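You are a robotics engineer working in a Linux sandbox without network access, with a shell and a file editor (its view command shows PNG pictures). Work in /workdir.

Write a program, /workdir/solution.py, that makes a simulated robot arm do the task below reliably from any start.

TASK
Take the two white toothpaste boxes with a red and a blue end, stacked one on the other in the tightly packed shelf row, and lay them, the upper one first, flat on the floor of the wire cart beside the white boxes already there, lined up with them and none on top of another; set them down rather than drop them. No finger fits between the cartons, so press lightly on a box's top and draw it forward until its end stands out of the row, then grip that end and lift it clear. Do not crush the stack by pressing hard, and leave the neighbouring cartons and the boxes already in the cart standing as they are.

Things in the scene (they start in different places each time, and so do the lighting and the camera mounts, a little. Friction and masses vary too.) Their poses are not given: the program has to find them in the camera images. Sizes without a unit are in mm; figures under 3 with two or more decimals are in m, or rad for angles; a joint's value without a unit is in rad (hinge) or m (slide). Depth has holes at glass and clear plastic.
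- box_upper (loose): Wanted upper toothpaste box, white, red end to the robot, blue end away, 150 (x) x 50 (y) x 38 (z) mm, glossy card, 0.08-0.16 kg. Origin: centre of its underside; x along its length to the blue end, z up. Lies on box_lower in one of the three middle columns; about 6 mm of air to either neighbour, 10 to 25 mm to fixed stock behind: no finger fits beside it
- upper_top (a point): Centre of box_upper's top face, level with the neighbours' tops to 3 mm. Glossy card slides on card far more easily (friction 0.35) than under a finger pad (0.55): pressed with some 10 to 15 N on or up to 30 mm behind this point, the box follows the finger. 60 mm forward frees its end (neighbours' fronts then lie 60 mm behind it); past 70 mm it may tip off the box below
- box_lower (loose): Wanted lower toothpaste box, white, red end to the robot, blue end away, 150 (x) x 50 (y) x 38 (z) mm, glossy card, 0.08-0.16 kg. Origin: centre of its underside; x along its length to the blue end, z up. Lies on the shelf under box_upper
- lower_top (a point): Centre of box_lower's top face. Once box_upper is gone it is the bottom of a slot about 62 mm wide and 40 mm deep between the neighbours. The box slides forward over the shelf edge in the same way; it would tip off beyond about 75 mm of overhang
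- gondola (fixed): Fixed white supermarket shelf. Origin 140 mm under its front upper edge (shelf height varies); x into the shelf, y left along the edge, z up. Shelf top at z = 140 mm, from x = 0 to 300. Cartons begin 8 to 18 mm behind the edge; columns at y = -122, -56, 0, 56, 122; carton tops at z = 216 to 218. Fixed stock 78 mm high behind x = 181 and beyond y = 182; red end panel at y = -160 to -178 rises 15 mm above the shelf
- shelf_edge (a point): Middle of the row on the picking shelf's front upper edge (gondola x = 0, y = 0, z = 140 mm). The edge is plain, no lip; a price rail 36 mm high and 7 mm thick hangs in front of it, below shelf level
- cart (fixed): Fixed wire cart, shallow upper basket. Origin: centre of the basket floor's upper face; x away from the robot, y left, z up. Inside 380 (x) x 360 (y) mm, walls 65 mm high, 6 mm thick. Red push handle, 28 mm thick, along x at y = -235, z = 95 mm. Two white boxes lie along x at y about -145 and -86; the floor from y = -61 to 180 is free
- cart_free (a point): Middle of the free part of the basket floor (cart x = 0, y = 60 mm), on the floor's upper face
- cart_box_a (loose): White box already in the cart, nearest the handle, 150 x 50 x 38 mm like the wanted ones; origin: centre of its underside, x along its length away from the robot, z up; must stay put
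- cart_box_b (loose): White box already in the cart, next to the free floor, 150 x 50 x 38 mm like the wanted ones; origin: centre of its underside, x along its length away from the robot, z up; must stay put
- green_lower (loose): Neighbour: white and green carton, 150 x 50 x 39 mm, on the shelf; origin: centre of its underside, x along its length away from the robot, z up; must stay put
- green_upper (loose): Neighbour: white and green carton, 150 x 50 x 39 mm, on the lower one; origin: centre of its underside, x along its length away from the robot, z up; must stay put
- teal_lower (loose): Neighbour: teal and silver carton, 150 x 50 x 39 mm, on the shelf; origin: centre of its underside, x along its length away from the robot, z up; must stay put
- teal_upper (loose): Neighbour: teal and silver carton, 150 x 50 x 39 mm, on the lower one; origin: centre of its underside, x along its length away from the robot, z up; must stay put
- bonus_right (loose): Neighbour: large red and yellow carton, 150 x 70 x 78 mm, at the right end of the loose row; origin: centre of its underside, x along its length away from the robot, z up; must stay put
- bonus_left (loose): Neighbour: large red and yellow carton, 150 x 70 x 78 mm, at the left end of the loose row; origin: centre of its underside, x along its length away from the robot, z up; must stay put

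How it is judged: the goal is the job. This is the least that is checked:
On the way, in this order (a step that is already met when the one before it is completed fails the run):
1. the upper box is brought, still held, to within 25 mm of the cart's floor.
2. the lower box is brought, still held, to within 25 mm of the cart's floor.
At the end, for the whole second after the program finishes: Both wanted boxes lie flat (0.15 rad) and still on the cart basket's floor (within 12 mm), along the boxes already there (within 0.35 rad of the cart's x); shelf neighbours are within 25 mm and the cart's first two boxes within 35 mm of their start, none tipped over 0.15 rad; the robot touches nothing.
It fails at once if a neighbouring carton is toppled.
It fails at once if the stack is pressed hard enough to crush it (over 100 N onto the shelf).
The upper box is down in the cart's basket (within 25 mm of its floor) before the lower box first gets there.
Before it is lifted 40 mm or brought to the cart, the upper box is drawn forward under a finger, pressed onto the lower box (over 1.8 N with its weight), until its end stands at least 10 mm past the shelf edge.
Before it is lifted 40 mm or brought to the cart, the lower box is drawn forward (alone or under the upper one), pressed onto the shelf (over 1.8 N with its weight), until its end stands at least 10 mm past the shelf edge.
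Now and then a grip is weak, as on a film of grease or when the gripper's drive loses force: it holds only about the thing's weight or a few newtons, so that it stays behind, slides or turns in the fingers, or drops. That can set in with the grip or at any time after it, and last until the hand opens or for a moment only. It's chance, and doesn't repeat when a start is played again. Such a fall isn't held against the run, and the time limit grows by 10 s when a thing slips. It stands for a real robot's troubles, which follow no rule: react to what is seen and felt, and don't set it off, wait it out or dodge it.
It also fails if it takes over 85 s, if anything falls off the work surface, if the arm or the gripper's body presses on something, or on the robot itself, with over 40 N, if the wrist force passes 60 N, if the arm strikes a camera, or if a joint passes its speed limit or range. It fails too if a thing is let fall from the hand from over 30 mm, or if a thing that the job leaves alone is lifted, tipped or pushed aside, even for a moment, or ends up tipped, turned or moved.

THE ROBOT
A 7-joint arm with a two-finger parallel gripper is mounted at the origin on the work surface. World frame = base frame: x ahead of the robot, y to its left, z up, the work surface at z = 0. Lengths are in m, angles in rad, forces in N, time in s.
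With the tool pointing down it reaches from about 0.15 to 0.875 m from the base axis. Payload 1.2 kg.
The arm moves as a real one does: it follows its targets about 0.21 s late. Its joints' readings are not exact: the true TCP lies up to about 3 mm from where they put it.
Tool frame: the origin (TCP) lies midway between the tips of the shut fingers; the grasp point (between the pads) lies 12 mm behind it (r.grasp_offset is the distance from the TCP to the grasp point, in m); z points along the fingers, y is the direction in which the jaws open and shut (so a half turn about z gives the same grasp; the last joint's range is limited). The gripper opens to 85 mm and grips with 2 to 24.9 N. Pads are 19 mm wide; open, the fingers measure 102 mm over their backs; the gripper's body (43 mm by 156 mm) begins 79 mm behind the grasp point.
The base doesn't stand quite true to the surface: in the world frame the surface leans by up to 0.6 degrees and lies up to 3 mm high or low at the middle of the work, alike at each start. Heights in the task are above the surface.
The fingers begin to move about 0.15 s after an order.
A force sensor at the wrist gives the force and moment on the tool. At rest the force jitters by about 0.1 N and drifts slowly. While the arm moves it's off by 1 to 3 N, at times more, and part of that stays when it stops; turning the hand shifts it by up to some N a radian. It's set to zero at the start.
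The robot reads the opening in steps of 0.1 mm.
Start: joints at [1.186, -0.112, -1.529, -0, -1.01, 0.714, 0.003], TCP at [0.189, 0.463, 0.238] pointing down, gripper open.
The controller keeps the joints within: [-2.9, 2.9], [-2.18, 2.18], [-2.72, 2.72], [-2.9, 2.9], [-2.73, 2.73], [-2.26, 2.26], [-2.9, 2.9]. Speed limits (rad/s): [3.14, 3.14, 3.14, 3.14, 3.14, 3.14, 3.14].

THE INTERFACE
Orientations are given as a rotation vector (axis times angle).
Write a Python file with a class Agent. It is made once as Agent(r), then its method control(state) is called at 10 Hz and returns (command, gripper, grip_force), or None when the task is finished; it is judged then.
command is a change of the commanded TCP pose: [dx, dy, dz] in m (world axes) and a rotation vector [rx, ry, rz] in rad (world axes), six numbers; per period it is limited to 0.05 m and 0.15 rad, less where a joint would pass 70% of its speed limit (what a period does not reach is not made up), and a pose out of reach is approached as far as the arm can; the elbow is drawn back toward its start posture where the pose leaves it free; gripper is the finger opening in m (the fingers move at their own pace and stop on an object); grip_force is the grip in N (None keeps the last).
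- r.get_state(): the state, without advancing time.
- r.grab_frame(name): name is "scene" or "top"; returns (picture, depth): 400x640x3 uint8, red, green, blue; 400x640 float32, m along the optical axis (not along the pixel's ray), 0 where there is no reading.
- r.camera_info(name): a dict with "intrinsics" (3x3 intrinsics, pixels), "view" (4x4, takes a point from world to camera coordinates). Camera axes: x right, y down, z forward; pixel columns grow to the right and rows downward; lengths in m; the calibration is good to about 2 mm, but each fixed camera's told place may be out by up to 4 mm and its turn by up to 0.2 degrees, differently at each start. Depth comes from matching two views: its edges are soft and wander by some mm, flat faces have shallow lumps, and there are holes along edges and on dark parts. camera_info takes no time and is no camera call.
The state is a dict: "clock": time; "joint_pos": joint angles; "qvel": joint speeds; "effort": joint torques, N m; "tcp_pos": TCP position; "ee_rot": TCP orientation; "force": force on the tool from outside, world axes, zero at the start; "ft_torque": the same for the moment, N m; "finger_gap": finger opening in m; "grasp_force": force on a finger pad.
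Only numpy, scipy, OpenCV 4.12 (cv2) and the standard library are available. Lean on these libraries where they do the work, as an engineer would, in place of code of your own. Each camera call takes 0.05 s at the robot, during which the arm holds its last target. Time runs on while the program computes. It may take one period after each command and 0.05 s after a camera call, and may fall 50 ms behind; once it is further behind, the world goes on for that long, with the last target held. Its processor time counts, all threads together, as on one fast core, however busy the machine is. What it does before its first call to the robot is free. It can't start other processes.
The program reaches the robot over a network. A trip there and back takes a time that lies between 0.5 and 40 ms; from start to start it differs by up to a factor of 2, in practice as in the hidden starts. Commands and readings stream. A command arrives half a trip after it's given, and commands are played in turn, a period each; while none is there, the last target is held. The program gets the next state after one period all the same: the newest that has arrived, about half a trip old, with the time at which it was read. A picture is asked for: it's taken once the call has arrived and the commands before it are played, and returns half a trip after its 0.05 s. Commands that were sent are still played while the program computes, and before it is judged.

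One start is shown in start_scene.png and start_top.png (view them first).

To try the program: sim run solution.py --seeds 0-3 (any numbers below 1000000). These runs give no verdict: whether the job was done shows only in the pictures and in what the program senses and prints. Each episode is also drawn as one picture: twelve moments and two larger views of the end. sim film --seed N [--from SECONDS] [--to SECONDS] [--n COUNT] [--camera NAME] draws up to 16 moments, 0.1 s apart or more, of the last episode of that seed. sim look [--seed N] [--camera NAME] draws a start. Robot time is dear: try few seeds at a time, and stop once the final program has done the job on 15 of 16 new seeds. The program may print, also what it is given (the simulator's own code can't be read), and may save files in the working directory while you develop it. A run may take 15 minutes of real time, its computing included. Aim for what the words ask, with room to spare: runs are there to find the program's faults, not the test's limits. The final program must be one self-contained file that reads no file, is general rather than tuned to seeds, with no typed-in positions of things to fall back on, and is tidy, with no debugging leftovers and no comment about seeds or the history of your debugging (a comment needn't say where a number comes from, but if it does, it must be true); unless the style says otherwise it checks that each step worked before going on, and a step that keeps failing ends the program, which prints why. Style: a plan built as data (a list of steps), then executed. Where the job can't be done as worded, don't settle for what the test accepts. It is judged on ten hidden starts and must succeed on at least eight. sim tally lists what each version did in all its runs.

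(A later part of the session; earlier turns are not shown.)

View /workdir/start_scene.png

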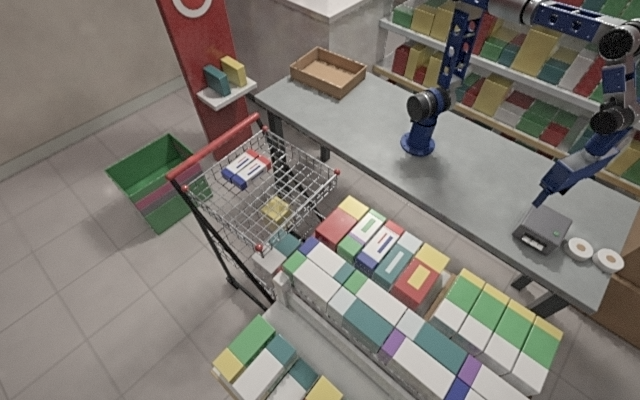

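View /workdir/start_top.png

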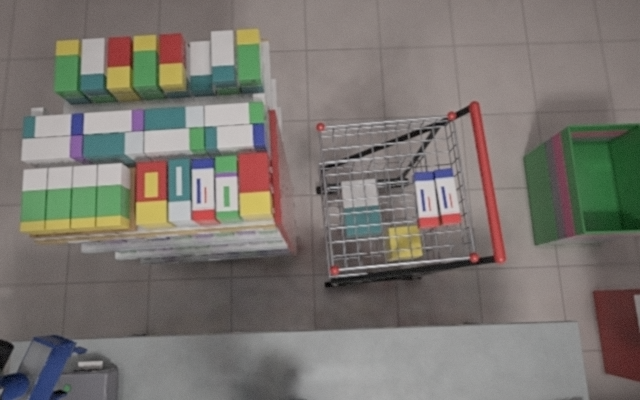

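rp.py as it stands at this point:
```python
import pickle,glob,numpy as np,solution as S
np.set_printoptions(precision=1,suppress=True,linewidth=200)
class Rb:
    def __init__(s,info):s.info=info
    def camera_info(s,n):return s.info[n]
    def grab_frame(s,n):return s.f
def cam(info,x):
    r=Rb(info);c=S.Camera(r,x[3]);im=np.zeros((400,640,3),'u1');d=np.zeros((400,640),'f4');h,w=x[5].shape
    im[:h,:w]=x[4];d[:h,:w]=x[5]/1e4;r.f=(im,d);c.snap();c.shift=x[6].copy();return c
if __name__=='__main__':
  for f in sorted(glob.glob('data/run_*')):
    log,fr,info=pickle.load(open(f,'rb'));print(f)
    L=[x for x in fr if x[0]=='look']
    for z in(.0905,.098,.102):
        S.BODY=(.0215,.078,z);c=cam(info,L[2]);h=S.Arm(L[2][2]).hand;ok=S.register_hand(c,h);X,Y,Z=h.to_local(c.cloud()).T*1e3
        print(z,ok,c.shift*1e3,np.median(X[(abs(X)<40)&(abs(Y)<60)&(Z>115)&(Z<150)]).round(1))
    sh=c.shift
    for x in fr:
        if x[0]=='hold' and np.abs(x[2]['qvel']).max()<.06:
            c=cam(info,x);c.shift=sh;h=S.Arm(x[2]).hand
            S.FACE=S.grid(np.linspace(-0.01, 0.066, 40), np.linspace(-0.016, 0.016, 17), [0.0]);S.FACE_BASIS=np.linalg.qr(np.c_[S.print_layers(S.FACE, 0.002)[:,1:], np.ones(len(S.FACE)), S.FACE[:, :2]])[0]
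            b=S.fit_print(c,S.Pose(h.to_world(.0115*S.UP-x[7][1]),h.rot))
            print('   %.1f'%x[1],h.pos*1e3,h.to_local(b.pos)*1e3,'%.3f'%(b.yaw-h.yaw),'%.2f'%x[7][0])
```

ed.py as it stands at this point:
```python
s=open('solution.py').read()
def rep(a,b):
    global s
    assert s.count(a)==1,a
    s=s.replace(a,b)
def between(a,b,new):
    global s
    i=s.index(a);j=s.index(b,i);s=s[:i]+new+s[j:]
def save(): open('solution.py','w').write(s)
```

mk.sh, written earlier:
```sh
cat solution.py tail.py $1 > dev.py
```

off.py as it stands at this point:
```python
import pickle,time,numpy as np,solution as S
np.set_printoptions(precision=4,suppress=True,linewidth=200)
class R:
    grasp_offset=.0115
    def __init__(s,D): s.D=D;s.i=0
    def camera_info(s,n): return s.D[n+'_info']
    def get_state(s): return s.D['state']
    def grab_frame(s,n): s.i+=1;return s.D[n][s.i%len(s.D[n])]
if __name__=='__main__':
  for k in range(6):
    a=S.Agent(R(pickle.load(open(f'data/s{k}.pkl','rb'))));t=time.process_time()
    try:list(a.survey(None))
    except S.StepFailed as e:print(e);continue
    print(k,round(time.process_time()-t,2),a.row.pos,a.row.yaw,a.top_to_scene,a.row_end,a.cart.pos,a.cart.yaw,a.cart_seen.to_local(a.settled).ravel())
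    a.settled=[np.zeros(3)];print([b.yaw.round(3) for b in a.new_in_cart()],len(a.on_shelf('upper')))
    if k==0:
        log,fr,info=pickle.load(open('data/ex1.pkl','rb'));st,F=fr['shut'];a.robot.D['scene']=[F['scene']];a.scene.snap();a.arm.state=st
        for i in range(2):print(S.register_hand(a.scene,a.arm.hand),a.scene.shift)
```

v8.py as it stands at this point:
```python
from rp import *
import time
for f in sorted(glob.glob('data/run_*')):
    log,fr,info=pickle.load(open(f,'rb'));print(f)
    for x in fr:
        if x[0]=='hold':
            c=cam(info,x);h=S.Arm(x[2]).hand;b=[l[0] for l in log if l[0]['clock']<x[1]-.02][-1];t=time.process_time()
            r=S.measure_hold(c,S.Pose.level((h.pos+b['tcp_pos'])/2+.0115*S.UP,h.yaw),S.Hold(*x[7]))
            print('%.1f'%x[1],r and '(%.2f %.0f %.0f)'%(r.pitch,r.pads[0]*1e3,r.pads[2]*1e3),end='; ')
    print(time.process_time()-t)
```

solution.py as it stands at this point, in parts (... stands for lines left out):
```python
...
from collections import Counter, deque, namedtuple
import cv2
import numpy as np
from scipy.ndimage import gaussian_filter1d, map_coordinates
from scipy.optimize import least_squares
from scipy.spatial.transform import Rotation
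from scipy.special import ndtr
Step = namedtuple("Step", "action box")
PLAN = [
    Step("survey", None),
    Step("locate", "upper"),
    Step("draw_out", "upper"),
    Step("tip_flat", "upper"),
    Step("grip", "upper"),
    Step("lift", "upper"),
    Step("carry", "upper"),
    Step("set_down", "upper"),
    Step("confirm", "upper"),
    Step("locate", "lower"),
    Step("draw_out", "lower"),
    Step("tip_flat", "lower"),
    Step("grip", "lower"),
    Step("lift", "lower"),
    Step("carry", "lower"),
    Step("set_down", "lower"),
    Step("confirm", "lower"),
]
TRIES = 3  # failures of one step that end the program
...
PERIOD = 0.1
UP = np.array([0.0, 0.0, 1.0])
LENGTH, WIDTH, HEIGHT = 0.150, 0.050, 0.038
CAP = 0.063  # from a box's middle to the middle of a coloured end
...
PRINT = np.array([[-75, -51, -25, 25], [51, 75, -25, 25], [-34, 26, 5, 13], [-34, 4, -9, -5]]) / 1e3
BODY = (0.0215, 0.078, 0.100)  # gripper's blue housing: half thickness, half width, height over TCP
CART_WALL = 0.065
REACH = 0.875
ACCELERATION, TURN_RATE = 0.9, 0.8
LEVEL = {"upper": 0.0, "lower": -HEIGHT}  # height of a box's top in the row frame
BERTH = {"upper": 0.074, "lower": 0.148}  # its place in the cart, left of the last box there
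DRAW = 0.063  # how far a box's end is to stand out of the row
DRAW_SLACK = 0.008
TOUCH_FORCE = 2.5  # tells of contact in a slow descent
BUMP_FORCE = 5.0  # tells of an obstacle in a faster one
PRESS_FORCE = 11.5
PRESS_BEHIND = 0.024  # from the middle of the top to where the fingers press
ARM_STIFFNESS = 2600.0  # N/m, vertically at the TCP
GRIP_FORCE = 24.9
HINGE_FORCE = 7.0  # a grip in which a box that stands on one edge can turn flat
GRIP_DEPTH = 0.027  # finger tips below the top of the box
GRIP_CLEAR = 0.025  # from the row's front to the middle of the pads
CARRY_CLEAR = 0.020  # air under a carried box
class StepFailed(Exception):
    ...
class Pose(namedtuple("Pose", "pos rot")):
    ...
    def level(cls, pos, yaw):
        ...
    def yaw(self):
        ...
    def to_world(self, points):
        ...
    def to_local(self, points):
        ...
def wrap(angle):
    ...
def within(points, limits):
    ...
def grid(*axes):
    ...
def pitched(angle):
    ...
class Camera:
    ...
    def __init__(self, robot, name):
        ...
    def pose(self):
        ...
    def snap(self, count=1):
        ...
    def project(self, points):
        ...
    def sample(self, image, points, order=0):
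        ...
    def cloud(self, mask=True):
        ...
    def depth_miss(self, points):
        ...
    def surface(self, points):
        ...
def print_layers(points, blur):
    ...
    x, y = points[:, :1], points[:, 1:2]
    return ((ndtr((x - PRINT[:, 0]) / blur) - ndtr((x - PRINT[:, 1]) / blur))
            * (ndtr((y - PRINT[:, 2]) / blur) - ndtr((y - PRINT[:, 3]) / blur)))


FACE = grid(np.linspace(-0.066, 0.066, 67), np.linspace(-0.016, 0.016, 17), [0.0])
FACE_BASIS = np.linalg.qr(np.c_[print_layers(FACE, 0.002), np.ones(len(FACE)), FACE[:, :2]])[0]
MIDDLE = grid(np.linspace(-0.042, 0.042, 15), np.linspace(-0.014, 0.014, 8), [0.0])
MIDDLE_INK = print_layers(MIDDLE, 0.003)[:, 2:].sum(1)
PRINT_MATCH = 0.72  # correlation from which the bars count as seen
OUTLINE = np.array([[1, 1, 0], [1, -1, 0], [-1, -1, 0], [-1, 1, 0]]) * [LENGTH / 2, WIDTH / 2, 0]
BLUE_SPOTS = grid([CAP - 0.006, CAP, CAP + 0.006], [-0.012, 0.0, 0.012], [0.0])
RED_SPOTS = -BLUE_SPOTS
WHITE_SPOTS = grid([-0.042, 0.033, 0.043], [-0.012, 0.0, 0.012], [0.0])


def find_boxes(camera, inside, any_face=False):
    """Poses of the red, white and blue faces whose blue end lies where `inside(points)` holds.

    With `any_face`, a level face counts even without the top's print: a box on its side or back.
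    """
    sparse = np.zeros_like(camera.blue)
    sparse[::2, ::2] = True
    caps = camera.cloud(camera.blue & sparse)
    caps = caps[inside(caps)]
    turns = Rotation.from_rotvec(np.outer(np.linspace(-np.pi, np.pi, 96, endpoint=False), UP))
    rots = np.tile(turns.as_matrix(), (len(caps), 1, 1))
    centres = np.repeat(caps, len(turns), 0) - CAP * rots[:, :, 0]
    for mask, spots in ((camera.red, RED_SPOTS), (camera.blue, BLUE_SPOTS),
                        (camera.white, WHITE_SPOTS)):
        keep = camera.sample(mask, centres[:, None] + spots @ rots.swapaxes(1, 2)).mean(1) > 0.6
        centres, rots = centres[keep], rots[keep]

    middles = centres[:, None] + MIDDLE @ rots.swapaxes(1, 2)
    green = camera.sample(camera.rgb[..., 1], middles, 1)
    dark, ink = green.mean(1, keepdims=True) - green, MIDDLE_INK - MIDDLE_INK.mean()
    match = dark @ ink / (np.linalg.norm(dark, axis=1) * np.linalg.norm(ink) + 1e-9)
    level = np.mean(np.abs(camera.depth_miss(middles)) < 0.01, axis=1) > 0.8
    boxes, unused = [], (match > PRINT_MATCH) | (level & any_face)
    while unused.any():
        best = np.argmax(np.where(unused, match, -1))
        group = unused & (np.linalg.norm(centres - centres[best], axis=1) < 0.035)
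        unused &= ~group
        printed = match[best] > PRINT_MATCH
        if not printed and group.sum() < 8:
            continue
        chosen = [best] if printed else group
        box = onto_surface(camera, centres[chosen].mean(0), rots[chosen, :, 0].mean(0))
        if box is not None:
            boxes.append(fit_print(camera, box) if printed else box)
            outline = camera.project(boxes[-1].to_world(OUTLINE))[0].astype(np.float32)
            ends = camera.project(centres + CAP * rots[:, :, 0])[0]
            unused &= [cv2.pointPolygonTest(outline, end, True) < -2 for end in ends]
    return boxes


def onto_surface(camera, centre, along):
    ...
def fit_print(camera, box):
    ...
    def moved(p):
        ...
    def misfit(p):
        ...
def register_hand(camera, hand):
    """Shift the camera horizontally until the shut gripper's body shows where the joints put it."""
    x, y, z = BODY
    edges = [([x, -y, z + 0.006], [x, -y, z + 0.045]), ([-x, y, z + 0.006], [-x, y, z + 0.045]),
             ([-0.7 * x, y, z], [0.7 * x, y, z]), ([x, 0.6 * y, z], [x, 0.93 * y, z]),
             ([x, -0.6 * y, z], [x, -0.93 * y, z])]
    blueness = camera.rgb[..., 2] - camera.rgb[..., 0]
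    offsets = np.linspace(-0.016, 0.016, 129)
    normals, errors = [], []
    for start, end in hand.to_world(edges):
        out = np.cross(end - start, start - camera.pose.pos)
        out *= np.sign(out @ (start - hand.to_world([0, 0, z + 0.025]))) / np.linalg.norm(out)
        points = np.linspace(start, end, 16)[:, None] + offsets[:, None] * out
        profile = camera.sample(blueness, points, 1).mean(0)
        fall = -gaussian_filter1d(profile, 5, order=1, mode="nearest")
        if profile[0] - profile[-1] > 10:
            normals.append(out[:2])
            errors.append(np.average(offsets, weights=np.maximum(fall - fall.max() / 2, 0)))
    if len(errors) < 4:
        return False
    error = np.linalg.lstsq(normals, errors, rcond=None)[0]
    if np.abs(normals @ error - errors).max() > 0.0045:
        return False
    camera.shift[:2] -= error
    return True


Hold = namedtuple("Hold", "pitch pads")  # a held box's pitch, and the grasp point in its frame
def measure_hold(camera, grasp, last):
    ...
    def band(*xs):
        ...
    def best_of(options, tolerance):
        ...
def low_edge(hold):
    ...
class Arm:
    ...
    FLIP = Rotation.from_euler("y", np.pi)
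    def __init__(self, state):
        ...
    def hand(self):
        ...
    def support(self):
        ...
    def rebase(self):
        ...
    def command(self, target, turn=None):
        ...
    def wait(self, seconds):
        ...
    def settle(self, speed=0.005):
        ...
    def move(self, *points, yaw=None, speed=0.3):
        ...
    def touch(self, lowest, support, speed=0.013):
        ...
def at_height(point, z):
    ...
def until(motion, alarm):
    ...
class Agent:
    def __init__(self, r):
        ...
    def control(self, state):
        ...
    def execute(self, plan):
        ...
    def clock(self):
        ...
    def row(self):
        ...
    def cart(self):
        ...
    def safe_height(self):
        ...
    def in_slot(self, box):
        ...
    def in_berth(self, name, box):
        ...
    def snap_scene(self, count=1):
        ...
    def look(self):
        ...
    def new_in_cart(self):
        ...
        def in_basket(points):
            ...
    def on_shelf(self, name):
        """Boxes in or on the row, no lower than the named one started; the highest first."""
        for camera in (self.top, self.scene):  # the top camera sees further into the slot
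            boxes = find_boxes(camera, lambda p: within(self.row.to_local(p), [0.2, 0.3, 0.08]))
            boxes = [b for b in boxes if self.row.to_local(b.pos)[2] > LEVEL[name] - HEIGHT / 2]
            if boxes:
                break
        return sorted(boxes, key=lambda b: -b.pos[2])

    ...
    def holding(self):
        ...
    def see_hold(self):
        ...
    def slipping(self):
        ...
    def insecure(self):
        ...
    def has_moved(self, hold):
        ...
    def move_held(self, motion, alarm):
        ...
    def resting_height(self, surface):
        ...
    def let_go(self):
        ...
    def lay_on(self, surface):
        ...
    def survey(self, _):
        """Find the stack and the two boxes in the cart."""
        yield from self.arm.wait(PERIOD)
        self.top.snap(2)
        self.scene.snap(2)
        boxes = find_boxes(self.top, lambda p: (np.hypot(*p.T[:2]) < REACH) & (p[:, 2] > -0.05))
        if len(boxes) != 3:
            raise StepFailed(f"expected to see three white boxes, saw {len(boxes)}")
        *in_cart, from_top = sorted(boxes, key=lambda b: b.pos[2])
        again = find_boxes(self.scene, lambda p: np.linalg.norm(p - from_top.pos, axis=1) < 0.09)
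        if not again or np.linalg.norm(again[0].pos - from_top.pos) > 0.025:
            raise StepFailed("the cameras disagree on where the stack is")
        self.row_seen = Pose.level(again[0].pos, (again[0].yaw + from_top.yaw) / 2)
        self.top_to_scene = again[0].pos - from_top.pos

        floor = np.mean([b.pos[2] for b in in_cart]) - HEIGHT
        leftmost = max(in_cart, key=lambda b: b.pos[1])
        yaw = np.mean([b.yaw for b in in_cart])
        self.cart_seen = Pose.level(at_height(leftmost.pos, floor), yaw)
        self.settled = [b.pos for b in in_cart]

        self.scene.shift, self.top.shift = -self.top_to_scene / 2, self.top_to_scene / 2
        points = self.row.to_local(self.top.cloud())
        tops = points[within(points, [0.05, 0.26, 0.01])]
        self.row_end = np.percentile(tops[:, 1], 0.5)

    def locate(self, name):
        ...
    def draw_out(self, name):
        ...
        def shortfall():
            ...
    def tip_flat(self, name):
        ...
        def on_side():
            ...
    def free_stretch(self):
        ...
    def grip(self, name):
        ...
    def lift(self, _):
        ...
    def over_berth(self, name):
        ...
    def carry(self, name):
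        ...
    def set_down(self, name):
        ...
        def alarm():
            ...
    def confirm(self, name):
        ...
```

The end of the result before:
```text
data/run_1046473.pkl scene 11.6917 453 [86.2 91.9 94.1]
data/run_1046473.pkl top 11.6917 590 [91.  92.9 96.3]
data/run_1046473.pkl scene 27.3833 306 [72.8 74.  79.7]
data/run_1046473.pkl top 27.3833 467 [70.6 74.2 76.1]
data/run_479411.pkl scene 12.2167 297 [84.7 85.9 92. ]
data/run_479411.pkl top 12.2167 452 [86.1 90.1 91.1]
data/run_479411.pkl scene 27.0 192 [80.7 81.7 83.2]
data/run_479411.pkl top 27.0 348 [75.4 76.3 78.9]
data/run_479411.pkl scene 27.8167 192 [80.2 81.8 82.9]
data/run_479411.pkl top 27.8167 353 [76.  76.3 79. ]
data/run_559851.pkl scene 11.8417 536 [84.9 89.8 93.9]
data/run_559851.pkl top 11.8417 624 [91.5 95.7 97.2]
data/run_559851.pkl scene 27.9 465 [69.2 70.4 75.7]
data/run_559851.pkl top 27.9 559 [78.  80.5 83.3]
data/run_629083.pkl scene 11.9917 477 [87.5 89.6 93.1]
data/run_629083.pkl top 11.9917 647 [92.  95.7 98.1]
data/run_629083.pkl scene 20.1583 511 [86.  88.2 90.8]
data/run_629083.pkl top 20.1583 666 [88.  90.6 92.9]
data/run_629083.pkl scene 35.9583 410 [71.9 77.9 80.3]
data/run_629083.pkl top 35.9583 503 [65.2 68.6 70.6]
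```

```bash
cd /workdir; cat > v11.py <<'E'
from rp import *
from off import R
from scipy.spatial.transform import Rotation
np.set_printoptions(precision=2)
C=[]
for k in range(6):
    D=pickle.load(open(f'data/s{k}.pkl','rb'))
    for n in('top','scene'):c=S.Camera(R(D),n);c.snap();C.append(('s',c))
for f in sorted(glob.glob('data/run_*')):
    log,fr,info=pickle.load(open(f,'rb'));C+=[('L' if x[1]>25 else 'U',cam(info,x)) for x in fr if x[0]=='look']
V={}
for nm,w,bl,poly in(('old',.014,.003,0),('lin',.014,.003,1),('quad',.014,.003,2),('quad2',.014,.002,2),('n_lin',.012,.002,1),('n_quad',.012,.002,2),('n_quad3',.012,.003,2)):
    M=S.grid(np.linspace(-.042,.042,15),np.linspace(-w,w,8 if nm=='old' else 11),[0.]);x,y=M.T[:2]
    B=np.linalg.qr(np.stack([x*0+1,x,y,x*y,x*x,y*y][:[1,5,6][poly]],1))[0];V[nm]=(M,B,S.print_layers(M,bl)[:,2:].sum(1))
res={k:([],[],[]) for k in V}
for tag,c in C:
    sp=np.zeros_like(c.blue);sp[::2,::2]=True;caps=c.cloud(c.blue&sp);caps=caps[(caps[:,0]>.45)&(caps[:,0]<.85)&(caps[:,2]>0)&((caps[:,1]>0)|(c.name=='top' and tag!='L'))]
    turns=Rotation.from_rotvec(np.outer(np.linspace(-np.pi,np.pi,96,endpoint=False),S.UP));rots=np.tile(turns.as_matrix(),(len(caps),1,1));ce=np.repeat(caps,96,0)-S.CAP*rots[:,:,0]
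    for m,s in((c.red,S.RED_SPOTS),(c.blue,S.BLUE_SPOTS),(c.white,S.WHITE_SPOTS)):
        k=c.sample(m,ce[:,None]+s@rots.swapaxes(1,2)).mean(1)>.6;ce,rots=ce[k],rots[k]
    S.PRINT_MATCH=.68;true=S.find_boxes(c,lambda p:(p[:,0]>.45)&(p[:,0]<.85)&(p[:,2]>0))
    ends=c.project(ce+S.CAP*rots[:,:,0])[0]
    far=np.min([np.linalg.norm(ends-c.project(b.to_world([S.CAP,0,0]))[0],axis=1) for b in true],0)>16
    for k,(M,B,ink) in V.items():
        g=-c.sample(c.rgb[...,1],ce[:,None]+M@rots.swapaxes(1,2),1);g=g-g@B@B.T;i=ink-B@(B.T@ink);m=g@i/np.linalg.norm(g,axis=1)/np.linalg.norm(i)
        res[k][tag=='L'].append(m[ce[:,1]>0].max());res[k][2].append(m[far|(rots[:,0,0]<.9)].max(initial=0))
for k,(u,l,f) in res.items():print(k,'upper',np.sort(u)[:3],'lower',np.sort(l)[:5],'false',np.sort(f)[-4:])
E
python3 v11.py
```

```text
old upper [0.86 0.86 0.9 ] lower [0.71 0.71 0.76 0.76 0.78] false [0.62 0.63 0.63 0.63]
lin upper [0.77 0.78 0.85] lower [0.76 0.76 0.77 0.77 0.78] false [0.44 0.44 0.44 0.44]
quad upper [0.79 0.8  0.87] lower [0.77 0.78 0.78 0.82 0.82] false [0.44 0.45 0.46 0.51]
quad2 upper [0.79 0.79 0.88] lower [0.74 0.75 0.75 0.84 0.84] false [0.4  0.4  0.44 0.52]
n_lin upper [0.79 0.8  0.85] lower [0.72 0.73 0.73 0.84 0.84] false [0.42 0.42 0.43 0.49]
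n_quad upper [0.77 0.77 0.85] lower [0.69 0.7  0.7  0.83 0.83] false [0.43 0.45 0.45 0.47]
n_quad3 upper [0.77 0.78 0.84] lower [0.73 0.74 0.75 0.79 0.8 ] false [0.49 0.51 0.52 0.53]
```

```bash
cd /workdir; python3 - <<'E'
from ed import *
rep("np.linspace(-0.014, 0.014, 8)","np.linspace(-0.014, 0.014, 11)")
rep("PRINT_MATCH = 0.72","SHADING = np.linalg.qr(np.c_[np.ones(len(MIDDLE)), MIDDLE[:, :2], MIDDLE[:, :2] * MIDDLE[:, :1]])[0]\nPRINT_MATCH = 0.58")
rep("    dark, ink = green.mean(1, keepdims=True) - green, MIDDLE_INK - MIDDLE_INK.mean()","    dark, ink = (v - v @ SHADING @ SHADING.T for v in (-green, MIDDLE_INK))")
rep('''    With `any_face`, a level face counts even without the top's print: a box on its side or back.
''','''    The best match comes first. With `any_face`, a level face counts even without the top's
    print: a box on its side or back.
''')
rep("if len(boxes) != 3:","if len(boxes) < 3:");rep("sorted(boxes, key=lambda b: b.pos[2])","sorted(boxes[:3], key=lambda b: b.pos[2])")
rep("started; the highest first.","started.");rep("return sorted(boxes, key=lambda b: -b.pos[2])","return boxes")
save()
E
OMP_NUM_THREADS=1 python3 off.py | cut -c1-90; awk 'length>100' solution.py; md5sum solution.py; sim run solution.py --seeds 200-207
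```

```text
0 0.13 [0.6127 0.1321 0.1915] -0.09720495557395659 [-0.0083 -0.0017 -0.0039] -0.0975311994
[np.float64(0.046), np.float64(0.026)] 1
True [0.0054 0.0001 0.0019]
True [0.0055 0.0001 0.0019]
1 0.13 [0.6092 0.2707 0.1905] 0.09267211547873525 [ 0.0036 -0.006   0.0022] -0.15609400772
[np.float64(-0.019), np.float64(-0.003)] 1
2 0.11 [0.6003 0.2504 0.2191] -0.08404986390521427 [-0.0057  0.0025 -0.0063] -0.2112083860
[np.float64(-0.125), np.float64(-0.096)] 1
3 0.14 [0.5887 0.1944 0.2211] 0.02187529295287738 [ 0.0008  0.0034 -0.0052] -0.15363773726
[np.float64(-0.054), np.float64(-0.09)] 1
4 0.13 [0.6384 0.2668 0.2257] -0.08784559675246034 [0.0004 0.0029 0.0044] -0.2104792101333
[np.float64(-0.103), np.float64(-0.089)] 1
5 0.1 [0.6229 0.2423 0.2075] -0.0412331140639928 [ 0.001  -0.0004  0.0048] -0.154771989834
[np.float64(-0.093), np.float64(-0.147)] 1
3d252687bee80bdd72c660bbf3e009c7  solution.py
seed 200: ran (50.1 s, 0.39 s of it while the program computed)
  peaks (forces smoothed over 0.04 s; joint_speed as a share of its limit): {'wrist_N': 12.4, 'joint_speed': 0.31}
  printed:
    48.7 s: both boxes lie in the cart
seed 201: ran (54.59 s, 0.42 s of it while the program computed)
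  peaks (forces smoothed over 0.04 s; joint_speed as a share of its limit): {'wrist_N': 12.02, 'joint_speed': 0.3}
  printed:
    53.2 s: both boxes lie in the cart
seed 202: ran (68.71 s, 0.48 s of it while the program computed)
  peaks (forces smoothed over 0.04 s; joint_speed as a share of its limit): {'wrist_N': 13.24, 'joint_speed': 0.52}
  printed:
    46.0 s: lift (lower) failed: the grip did not hold, so the box was put back
    67.3 s: both boxes lie in the cart
seed 203: ran (52.88 s, 0.49 s of it while the program computed)
  peaks (forces smoothed over 0.04 s; joint_speed as a share of its limit): {'wrist_N': 12.91, 'joint_speed': 0.28}
  printed:
    51.5 s: both boxes lie in the cart
seed 204: ran (53.38 s, 0.3 s of it while the program computed)
  peaks (forces smoothed over 0.04 s; joint_speed as a share of its limit): {'wrist_N': 12.69, 'joint_speed': 0.29}
  printed:
    52.0 s: both boxes lie in the cart
seed 205: ran (53.36 s, 0.34 s of it while the program computed)
  peaks (forces smoothed over 0.04 s; joint_speed as a share of its limit): {'wrist_N': 11.48, 'joint_speed': 0.28}
  printed:
    52.0 s: both boxes lie in the cart
seed 206: ran (53.26 s, 0.34 s of it while the program computed)
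  peaks (forces smoothed over 0.04 s; joint_speed as a share of its limit): {'wrist_N': 12.33, 'joint_speed': 0.3}
  printed:
    51.8 s: both boxes lie in the cart
seed 207: ran (51.27 s, 0.39 s of it while the program computed)
  peaks (forces smoothed over 0.04 s; joint_speed as a share of its limit): {'wrist_N': 13.3, 'joint_speed': 0.3}
  printed:
    The hand's outline is unclear; keeping the last camera correction
    The hand's outline is unclear; keeping the last camera correction
    The hand's outline is unclear; keeping the last camera correction
    The hand's outline is unclear; keeping the last camera correction
    49.9 s: both boxes lie in the cart
seed 200 drawn, picture: /workdir/pics/film_43_200.png
seed 201 drawn, picture: /workdir/pics/film_43_201.png
seed 202 drawn, picture: /workdir/pics/film_43_202.png
seed 203 drawn, picture: /workdir/pics/film_43_203.png
seed 204 drawn, picture: /workdir/pics/film_43_204.png
seed 205 drawn, picture: /workdir/pics/film_43_205.png
seed 206 drawn, picture: /workdir/pics/film_43_206.png
seed 207 drawn, picture: /workdir/pics/film_43_207.png
8 run
```

```bash
cd /workdir; rm data/run_*; echo "del PLAN[2:]" > f.py; sh mk.sh f.py; sim run dev.py --seeds 207 | grep -e locate -e survey
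sed 's/^    if len(errors) < 4:/    print("   ",np.array(errors)*1e3,len(errors) and (normals@np.linalg.lstsq(normals,errors,rcond=None)[0]-errors)*1e3)\n&/; s/^        if profile\[0\] - /        print(profile[::12])\n&/' solution.py > sdbg.py
python3 - <<'E'
from rp import *
import sdbg,cv2
log,fr,info=pickle.load(open(glob.glob('data/run_*')[0],'rb'));x=fr[2];c=cam(info,x);h=S.Arm(x[2]).hand;sdbg.register_hand(c,h)
a=cv2.resize(cv2.getRectSubPix(x[4],(130,100),tuple(c.project(h.to_world([0,0,.09]))[0]))[...,::-1],(600,462),interpolation=cv2.INTER_CUBIC)
T=[cv2.imread(f'pics/film_43_{s}.png')[675:,:600] for s in range(200,208)];T.append(a[:T[0].shape[0]])
cv2.imwrite('a.png',np.vstack([np.hstack(T[i:i+3]) for i in(0,3,6)]))
E
```

View /workdir/a.png

```text
      0.1 survey None end -0.098 yaw 0.02 y 0.163
      3.3 locate upper shift[-1.9 -0.5 -0.8] t[ 0.2  0.2 -1.2] 0.002 s[-0.1 -0.1 -0.2] -0.003
[65.2 64.5 63.2 61.8 60.5 58.7 56.9 54.4 51.8 48.3 42.7]
[60.1 60.2 59.4 54.3 43.  27.8 13.2  3.1 -1.9 -3.4 -3.8]
[63.  62.4 60.8 56.9 47.8 33.4 17.4  5.2 -1.1 -3.2 -3.8]
[65.6 64.4 60.  49.4 32.7 15.3  3.6 -2.  -3.7 -3.9 -4. ]
[65.  64.9 63.9 62.2 57.9 50.2 39.2 25.8 13.4  4.9  0.6]
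    [13.5 -1.3 -0.2 -3.7  3.9] [-8.3 -3.5 -4.3  5.7 -1.9]
```

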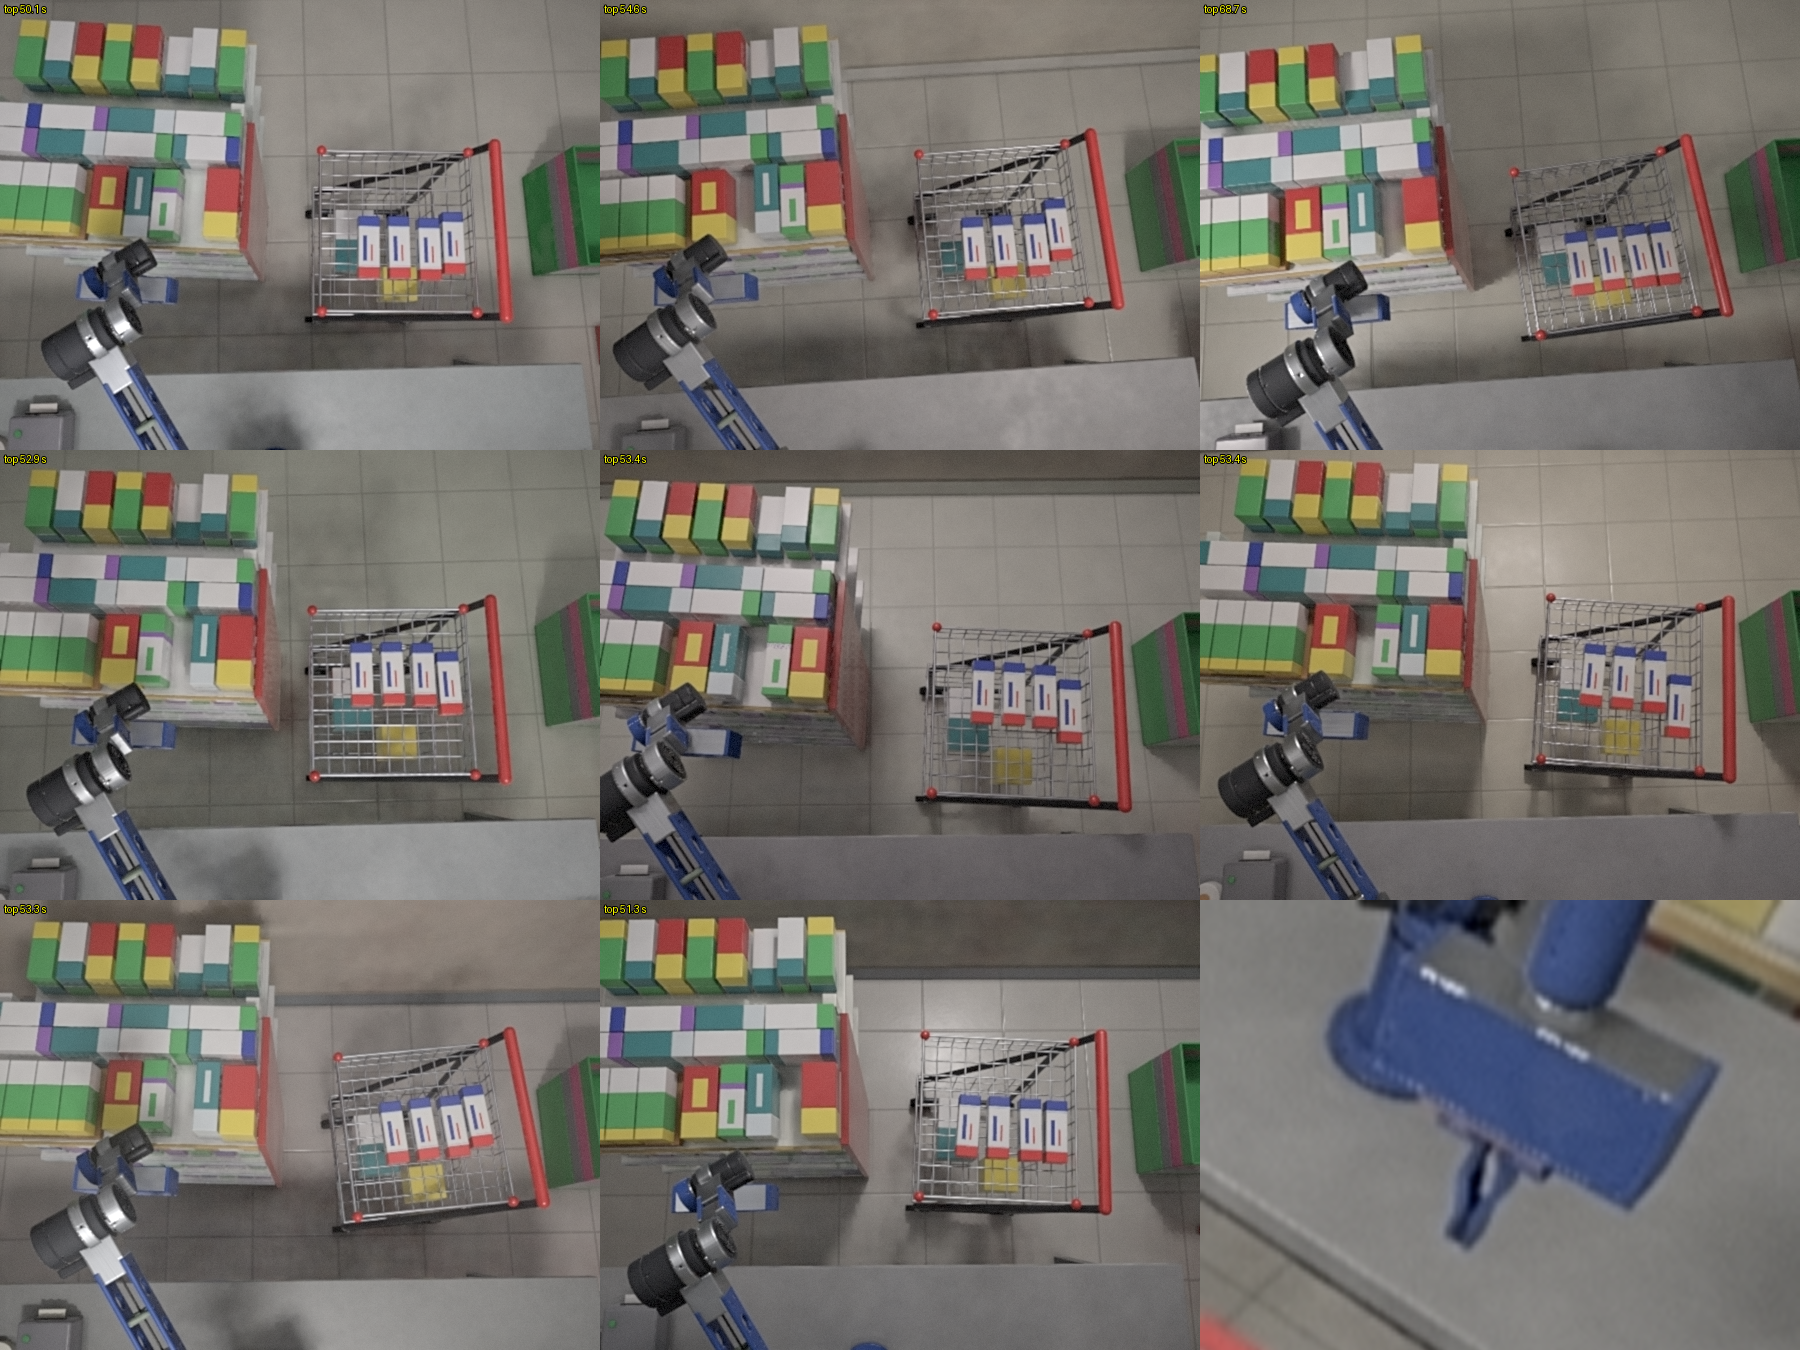

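```bash
cd /workdir; md5sum solution.py; sim run solution.py --seeds 208-215; python3 - <<'E'
import cv2,glob,numpy as np
T=[cv2.imread(glob.glob(f'pics/film_*_{s}.png')[0])[675:,:600] for s in range(208,216)];T.append(T[0]*0)
cv2.imwrite('a.png',np.vstack([np.hstack(T[i:i+3]) for i in(0,3,6)]))
E
sim tally | tail -30
```

View /workdir/a.png

```text
3d252687bee80bdd72c660bbf3e009c7  solution.py
seed 208: ran (59.08 s, 0.51 s of it while the program computed)
  peaks (forces smoothed over 0.04 s; joint_speed as a share of its limit): {'wrist_N': 12.72, 'joint_speed': 0.3}
  printed:
    18.6 s: lift (upper) failed: the grip did not hold, so the box was put back
    57.7 s: both boxes lie in the cart
seed 209: ran (61.05 s, 0.39 s of it while the program computed)
  peaks (forces smoothed over 0.04 s; joint_speed as a share of its limit): {'wrist_N': 12.83, 'joint_speed': 0.55}
  printed:
    37.7 s: lift (lower) failed: the grip did not hold, so the box was put back
    59.6 s: both boxes lie in the cart
seed 210: ran (61.08 s, 0.41 s of it while the program computed)
  peaks (forces smoothed over 0.04 s; joint_speed as a share of its limit): {'wrist_N': 12.75, 'joint_speed': 0.3}
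  printed:
    59.7 s: both boxes lie in the cart
seed 211: ran (79.36 s, 0.72 s of it while the program computed)
  peaks (forces smoothed over 0.04 s; joint_speed as a share of its limit): {'wrist_N': 12.27, 'joint_speed': 0.29}
  printed:
    30.3 s: confirm (upper) failed: the upper box does not lie flat in its place
    77.9 s: both boxes lie in the cart
seed 212: ran (70.38 s, 0.43 s of it while the program computed)
  peaks (forces smoothed over 0.04 s; joint_speed as a share of its limit): {'wrist_N': 13.18, 'joint_speed': 0.49}
  printed:
    18.8 s: lift (upper) failed: the grip did not hold, so the box was put back
    69.0 s: both boxes lie in the cart
seed 213: ran (58.95 s, 0.45 s of it while the program computed)
  peaks (forces smoothed over 0.04 s; joint_speed as a share of its limit): {'wrist_N': 13.09, 'joint_speed': 0.29}
  printed:
    57.5 s: both boxes lie in the cart
seed 214: ran (51.92 s, 0.33 s of it while the program computed)
  peaks (forces smoothed over 0.04 s; joint_speed as a share of its limit): {'wrist_N': 13.07, 'joint_speed': 0.3}
  printed:
    50.5 s: both boxes lie in the cart
seed 215: ran (82.5 s, 0.67 s of it while the program computed)
  peaks (forces smoothed over 0.04 s; joint_speed as a share of its limit): {'wrist_N': 12.9, 'joint_speed': 0.62}
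  printed:
    32.3 s: confirm (upper) failed: the upper box does not lie flat in its place
    57.7 s: lift (lower) failed: the grip did not hold, so the box was put back
    81.1 s: both boxes lie in the cart
seed 208 drawn, picture: /workdir/pics/film_52_208.png
seed 209 drawn, picture: /workdir/pics/film_52_209.png
seed 210 drawn, picture: /workdir/pics/film_52_210.png
seed 211 drawn, picture: /workdir/pics/film_52_211.png
seed 212 drawn, picture: /workdir/pics/film_52_212.png
seed 213 drawn, picture: /workdir/pics/film_52_213.png
seed 214 drawn, picture: /workdir/pics/film_52_214.png
seed 215 drawn, picture: /workdir/pics/film_52_215.png
8 run
versions 1-5: 17 runs
version 6, dev.py: 1 runs, on seeds 9; peak wrist force 13 N, highest fall 0 mm, largest shift of a thing to be left alone 0 mm
version 7, dev.py: 1 runs, on seeds 10; peak wrist force 12 N, highest fall 96 mm, largest shift of a thing to be left alone 0 mm
version 8, dev.py: 1 runs, on seeds 9; peak wrist force 13 N, highest fall 0 mm, largest shift of a thing to be left alone 0 mm
version 9, dev.py: 1 runs, on seeds 10; peak wrist force 12 N, highest fall 116 mm, largest shift of a thing to be left alone 0 mm
version 10, dev.py: 1 runs, on seeds 0; peak wrist force 14 N, highest fall 0 mm, largest shift of a thing to be left alone 2 mm
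version 11, dev.py: 2 runs, on seeds 10-11; peak wrist force 13 N, highest fall 116 mm, largest shift of a thing to be left alone 0 mm
version 12, dev.py: 4 runs, on seeds 0,12-14; peak wrist force 13 N, highest fall 0 mm, largest shift of a thing to be left alone 0 mm
version 13, dev.py: 2 runs, on seeds 119,122; peak wrist force 12 N, highest fall 0 mm, largest shift of a thing to be left alone 0 mm
version 14, dev.py: 1 runs, on seeds 10; peak wrist force 12 N, highest fall 103 mm, largest shift of a thing to be left alone 0 mm
version 15, dev.py: 4 runs, on seeds 15-18; peak wrist force 15 N, highest fall 81 mm, largest shift of a thing to be left alone 4 mm
version 16, solution.py as it stands: 16 runs, on seeds 200-215; peak wrist force 13 N, highest fall 0 mm, largest shift of a thing to be left alone 5 mm
version 17, dev.py: 1 runs, on seeds 207; peak wrist force 1 N, highest fall 0 mm, largest shift of a thing to be left alone 0 mm
```

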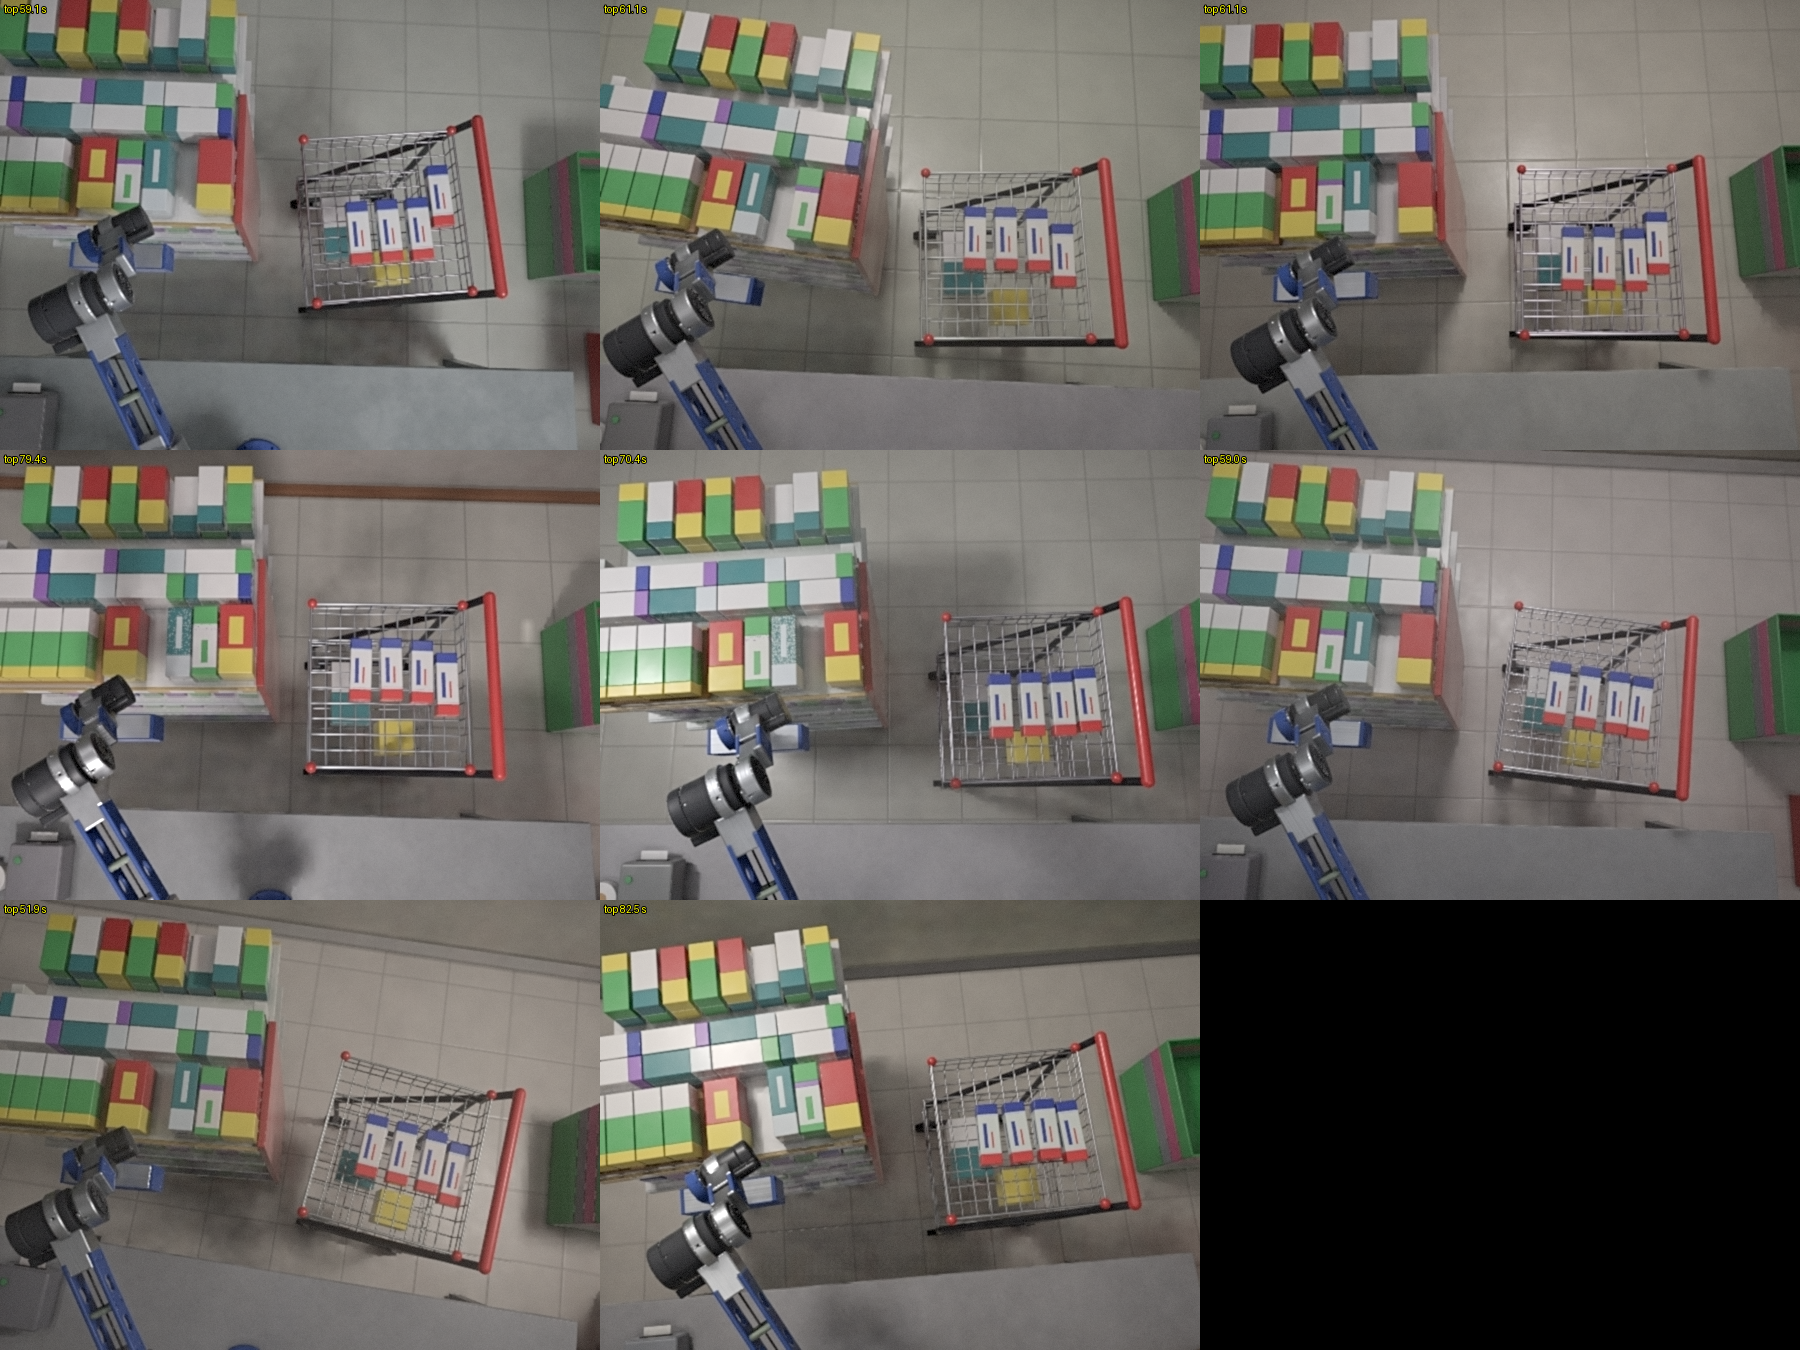

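```bash
cd /workdir; mkdir -p fl; g(){ f=$(sim film --seed $1 --from $2 --to $3 --n $4 --camera $5 | awk '/picture/{print $2}'); cp $f fl/$6.png; }
g 211 29.5 30 2 top a; g 215 31.5 32 2 top b; for s in $(seq 200 215); do g $s 0 200 2 top e$s; done; python3 - <<'E'
import cv2,numpy as np
a,b=cv2.imread('fl/a.png'),cv2.imread('fl/b.png');print(a.shape);cv2.imwrite('b.png',np.vstack([a,b]))
T=[]
for s in range(200,216):
    im=cv2.imread(f'fl/e{s}.png');w=im.shape[1]//2;A,B=[cv2.GaussianBlur(x.astype('f4'),(0,0),.7)-cv2.GaussianBlur(x.astype('f4'),(0,0),3) for x in(im[:,:w],im[:,w:2*w])]
    h=im.shape[0];d=np.clip(np.abs(A-B)*8+im[:,w:2*w]*.3,0,255).astype('u1')[int(h*.27):int(h*.72),int(w*.12):int(w*.82)].copy();cv2.putText(d,str(s),(2,15),0,.5,(0,255,255));T.append(d)
cv2.imwrite('a.png',np.vstack([np.hstack(T[i:i+4]) for i in range(0,16,4)]))
E
```

View /workdir/b.png

View /workdir/a.png

```text
(450, 1200, 3)
```

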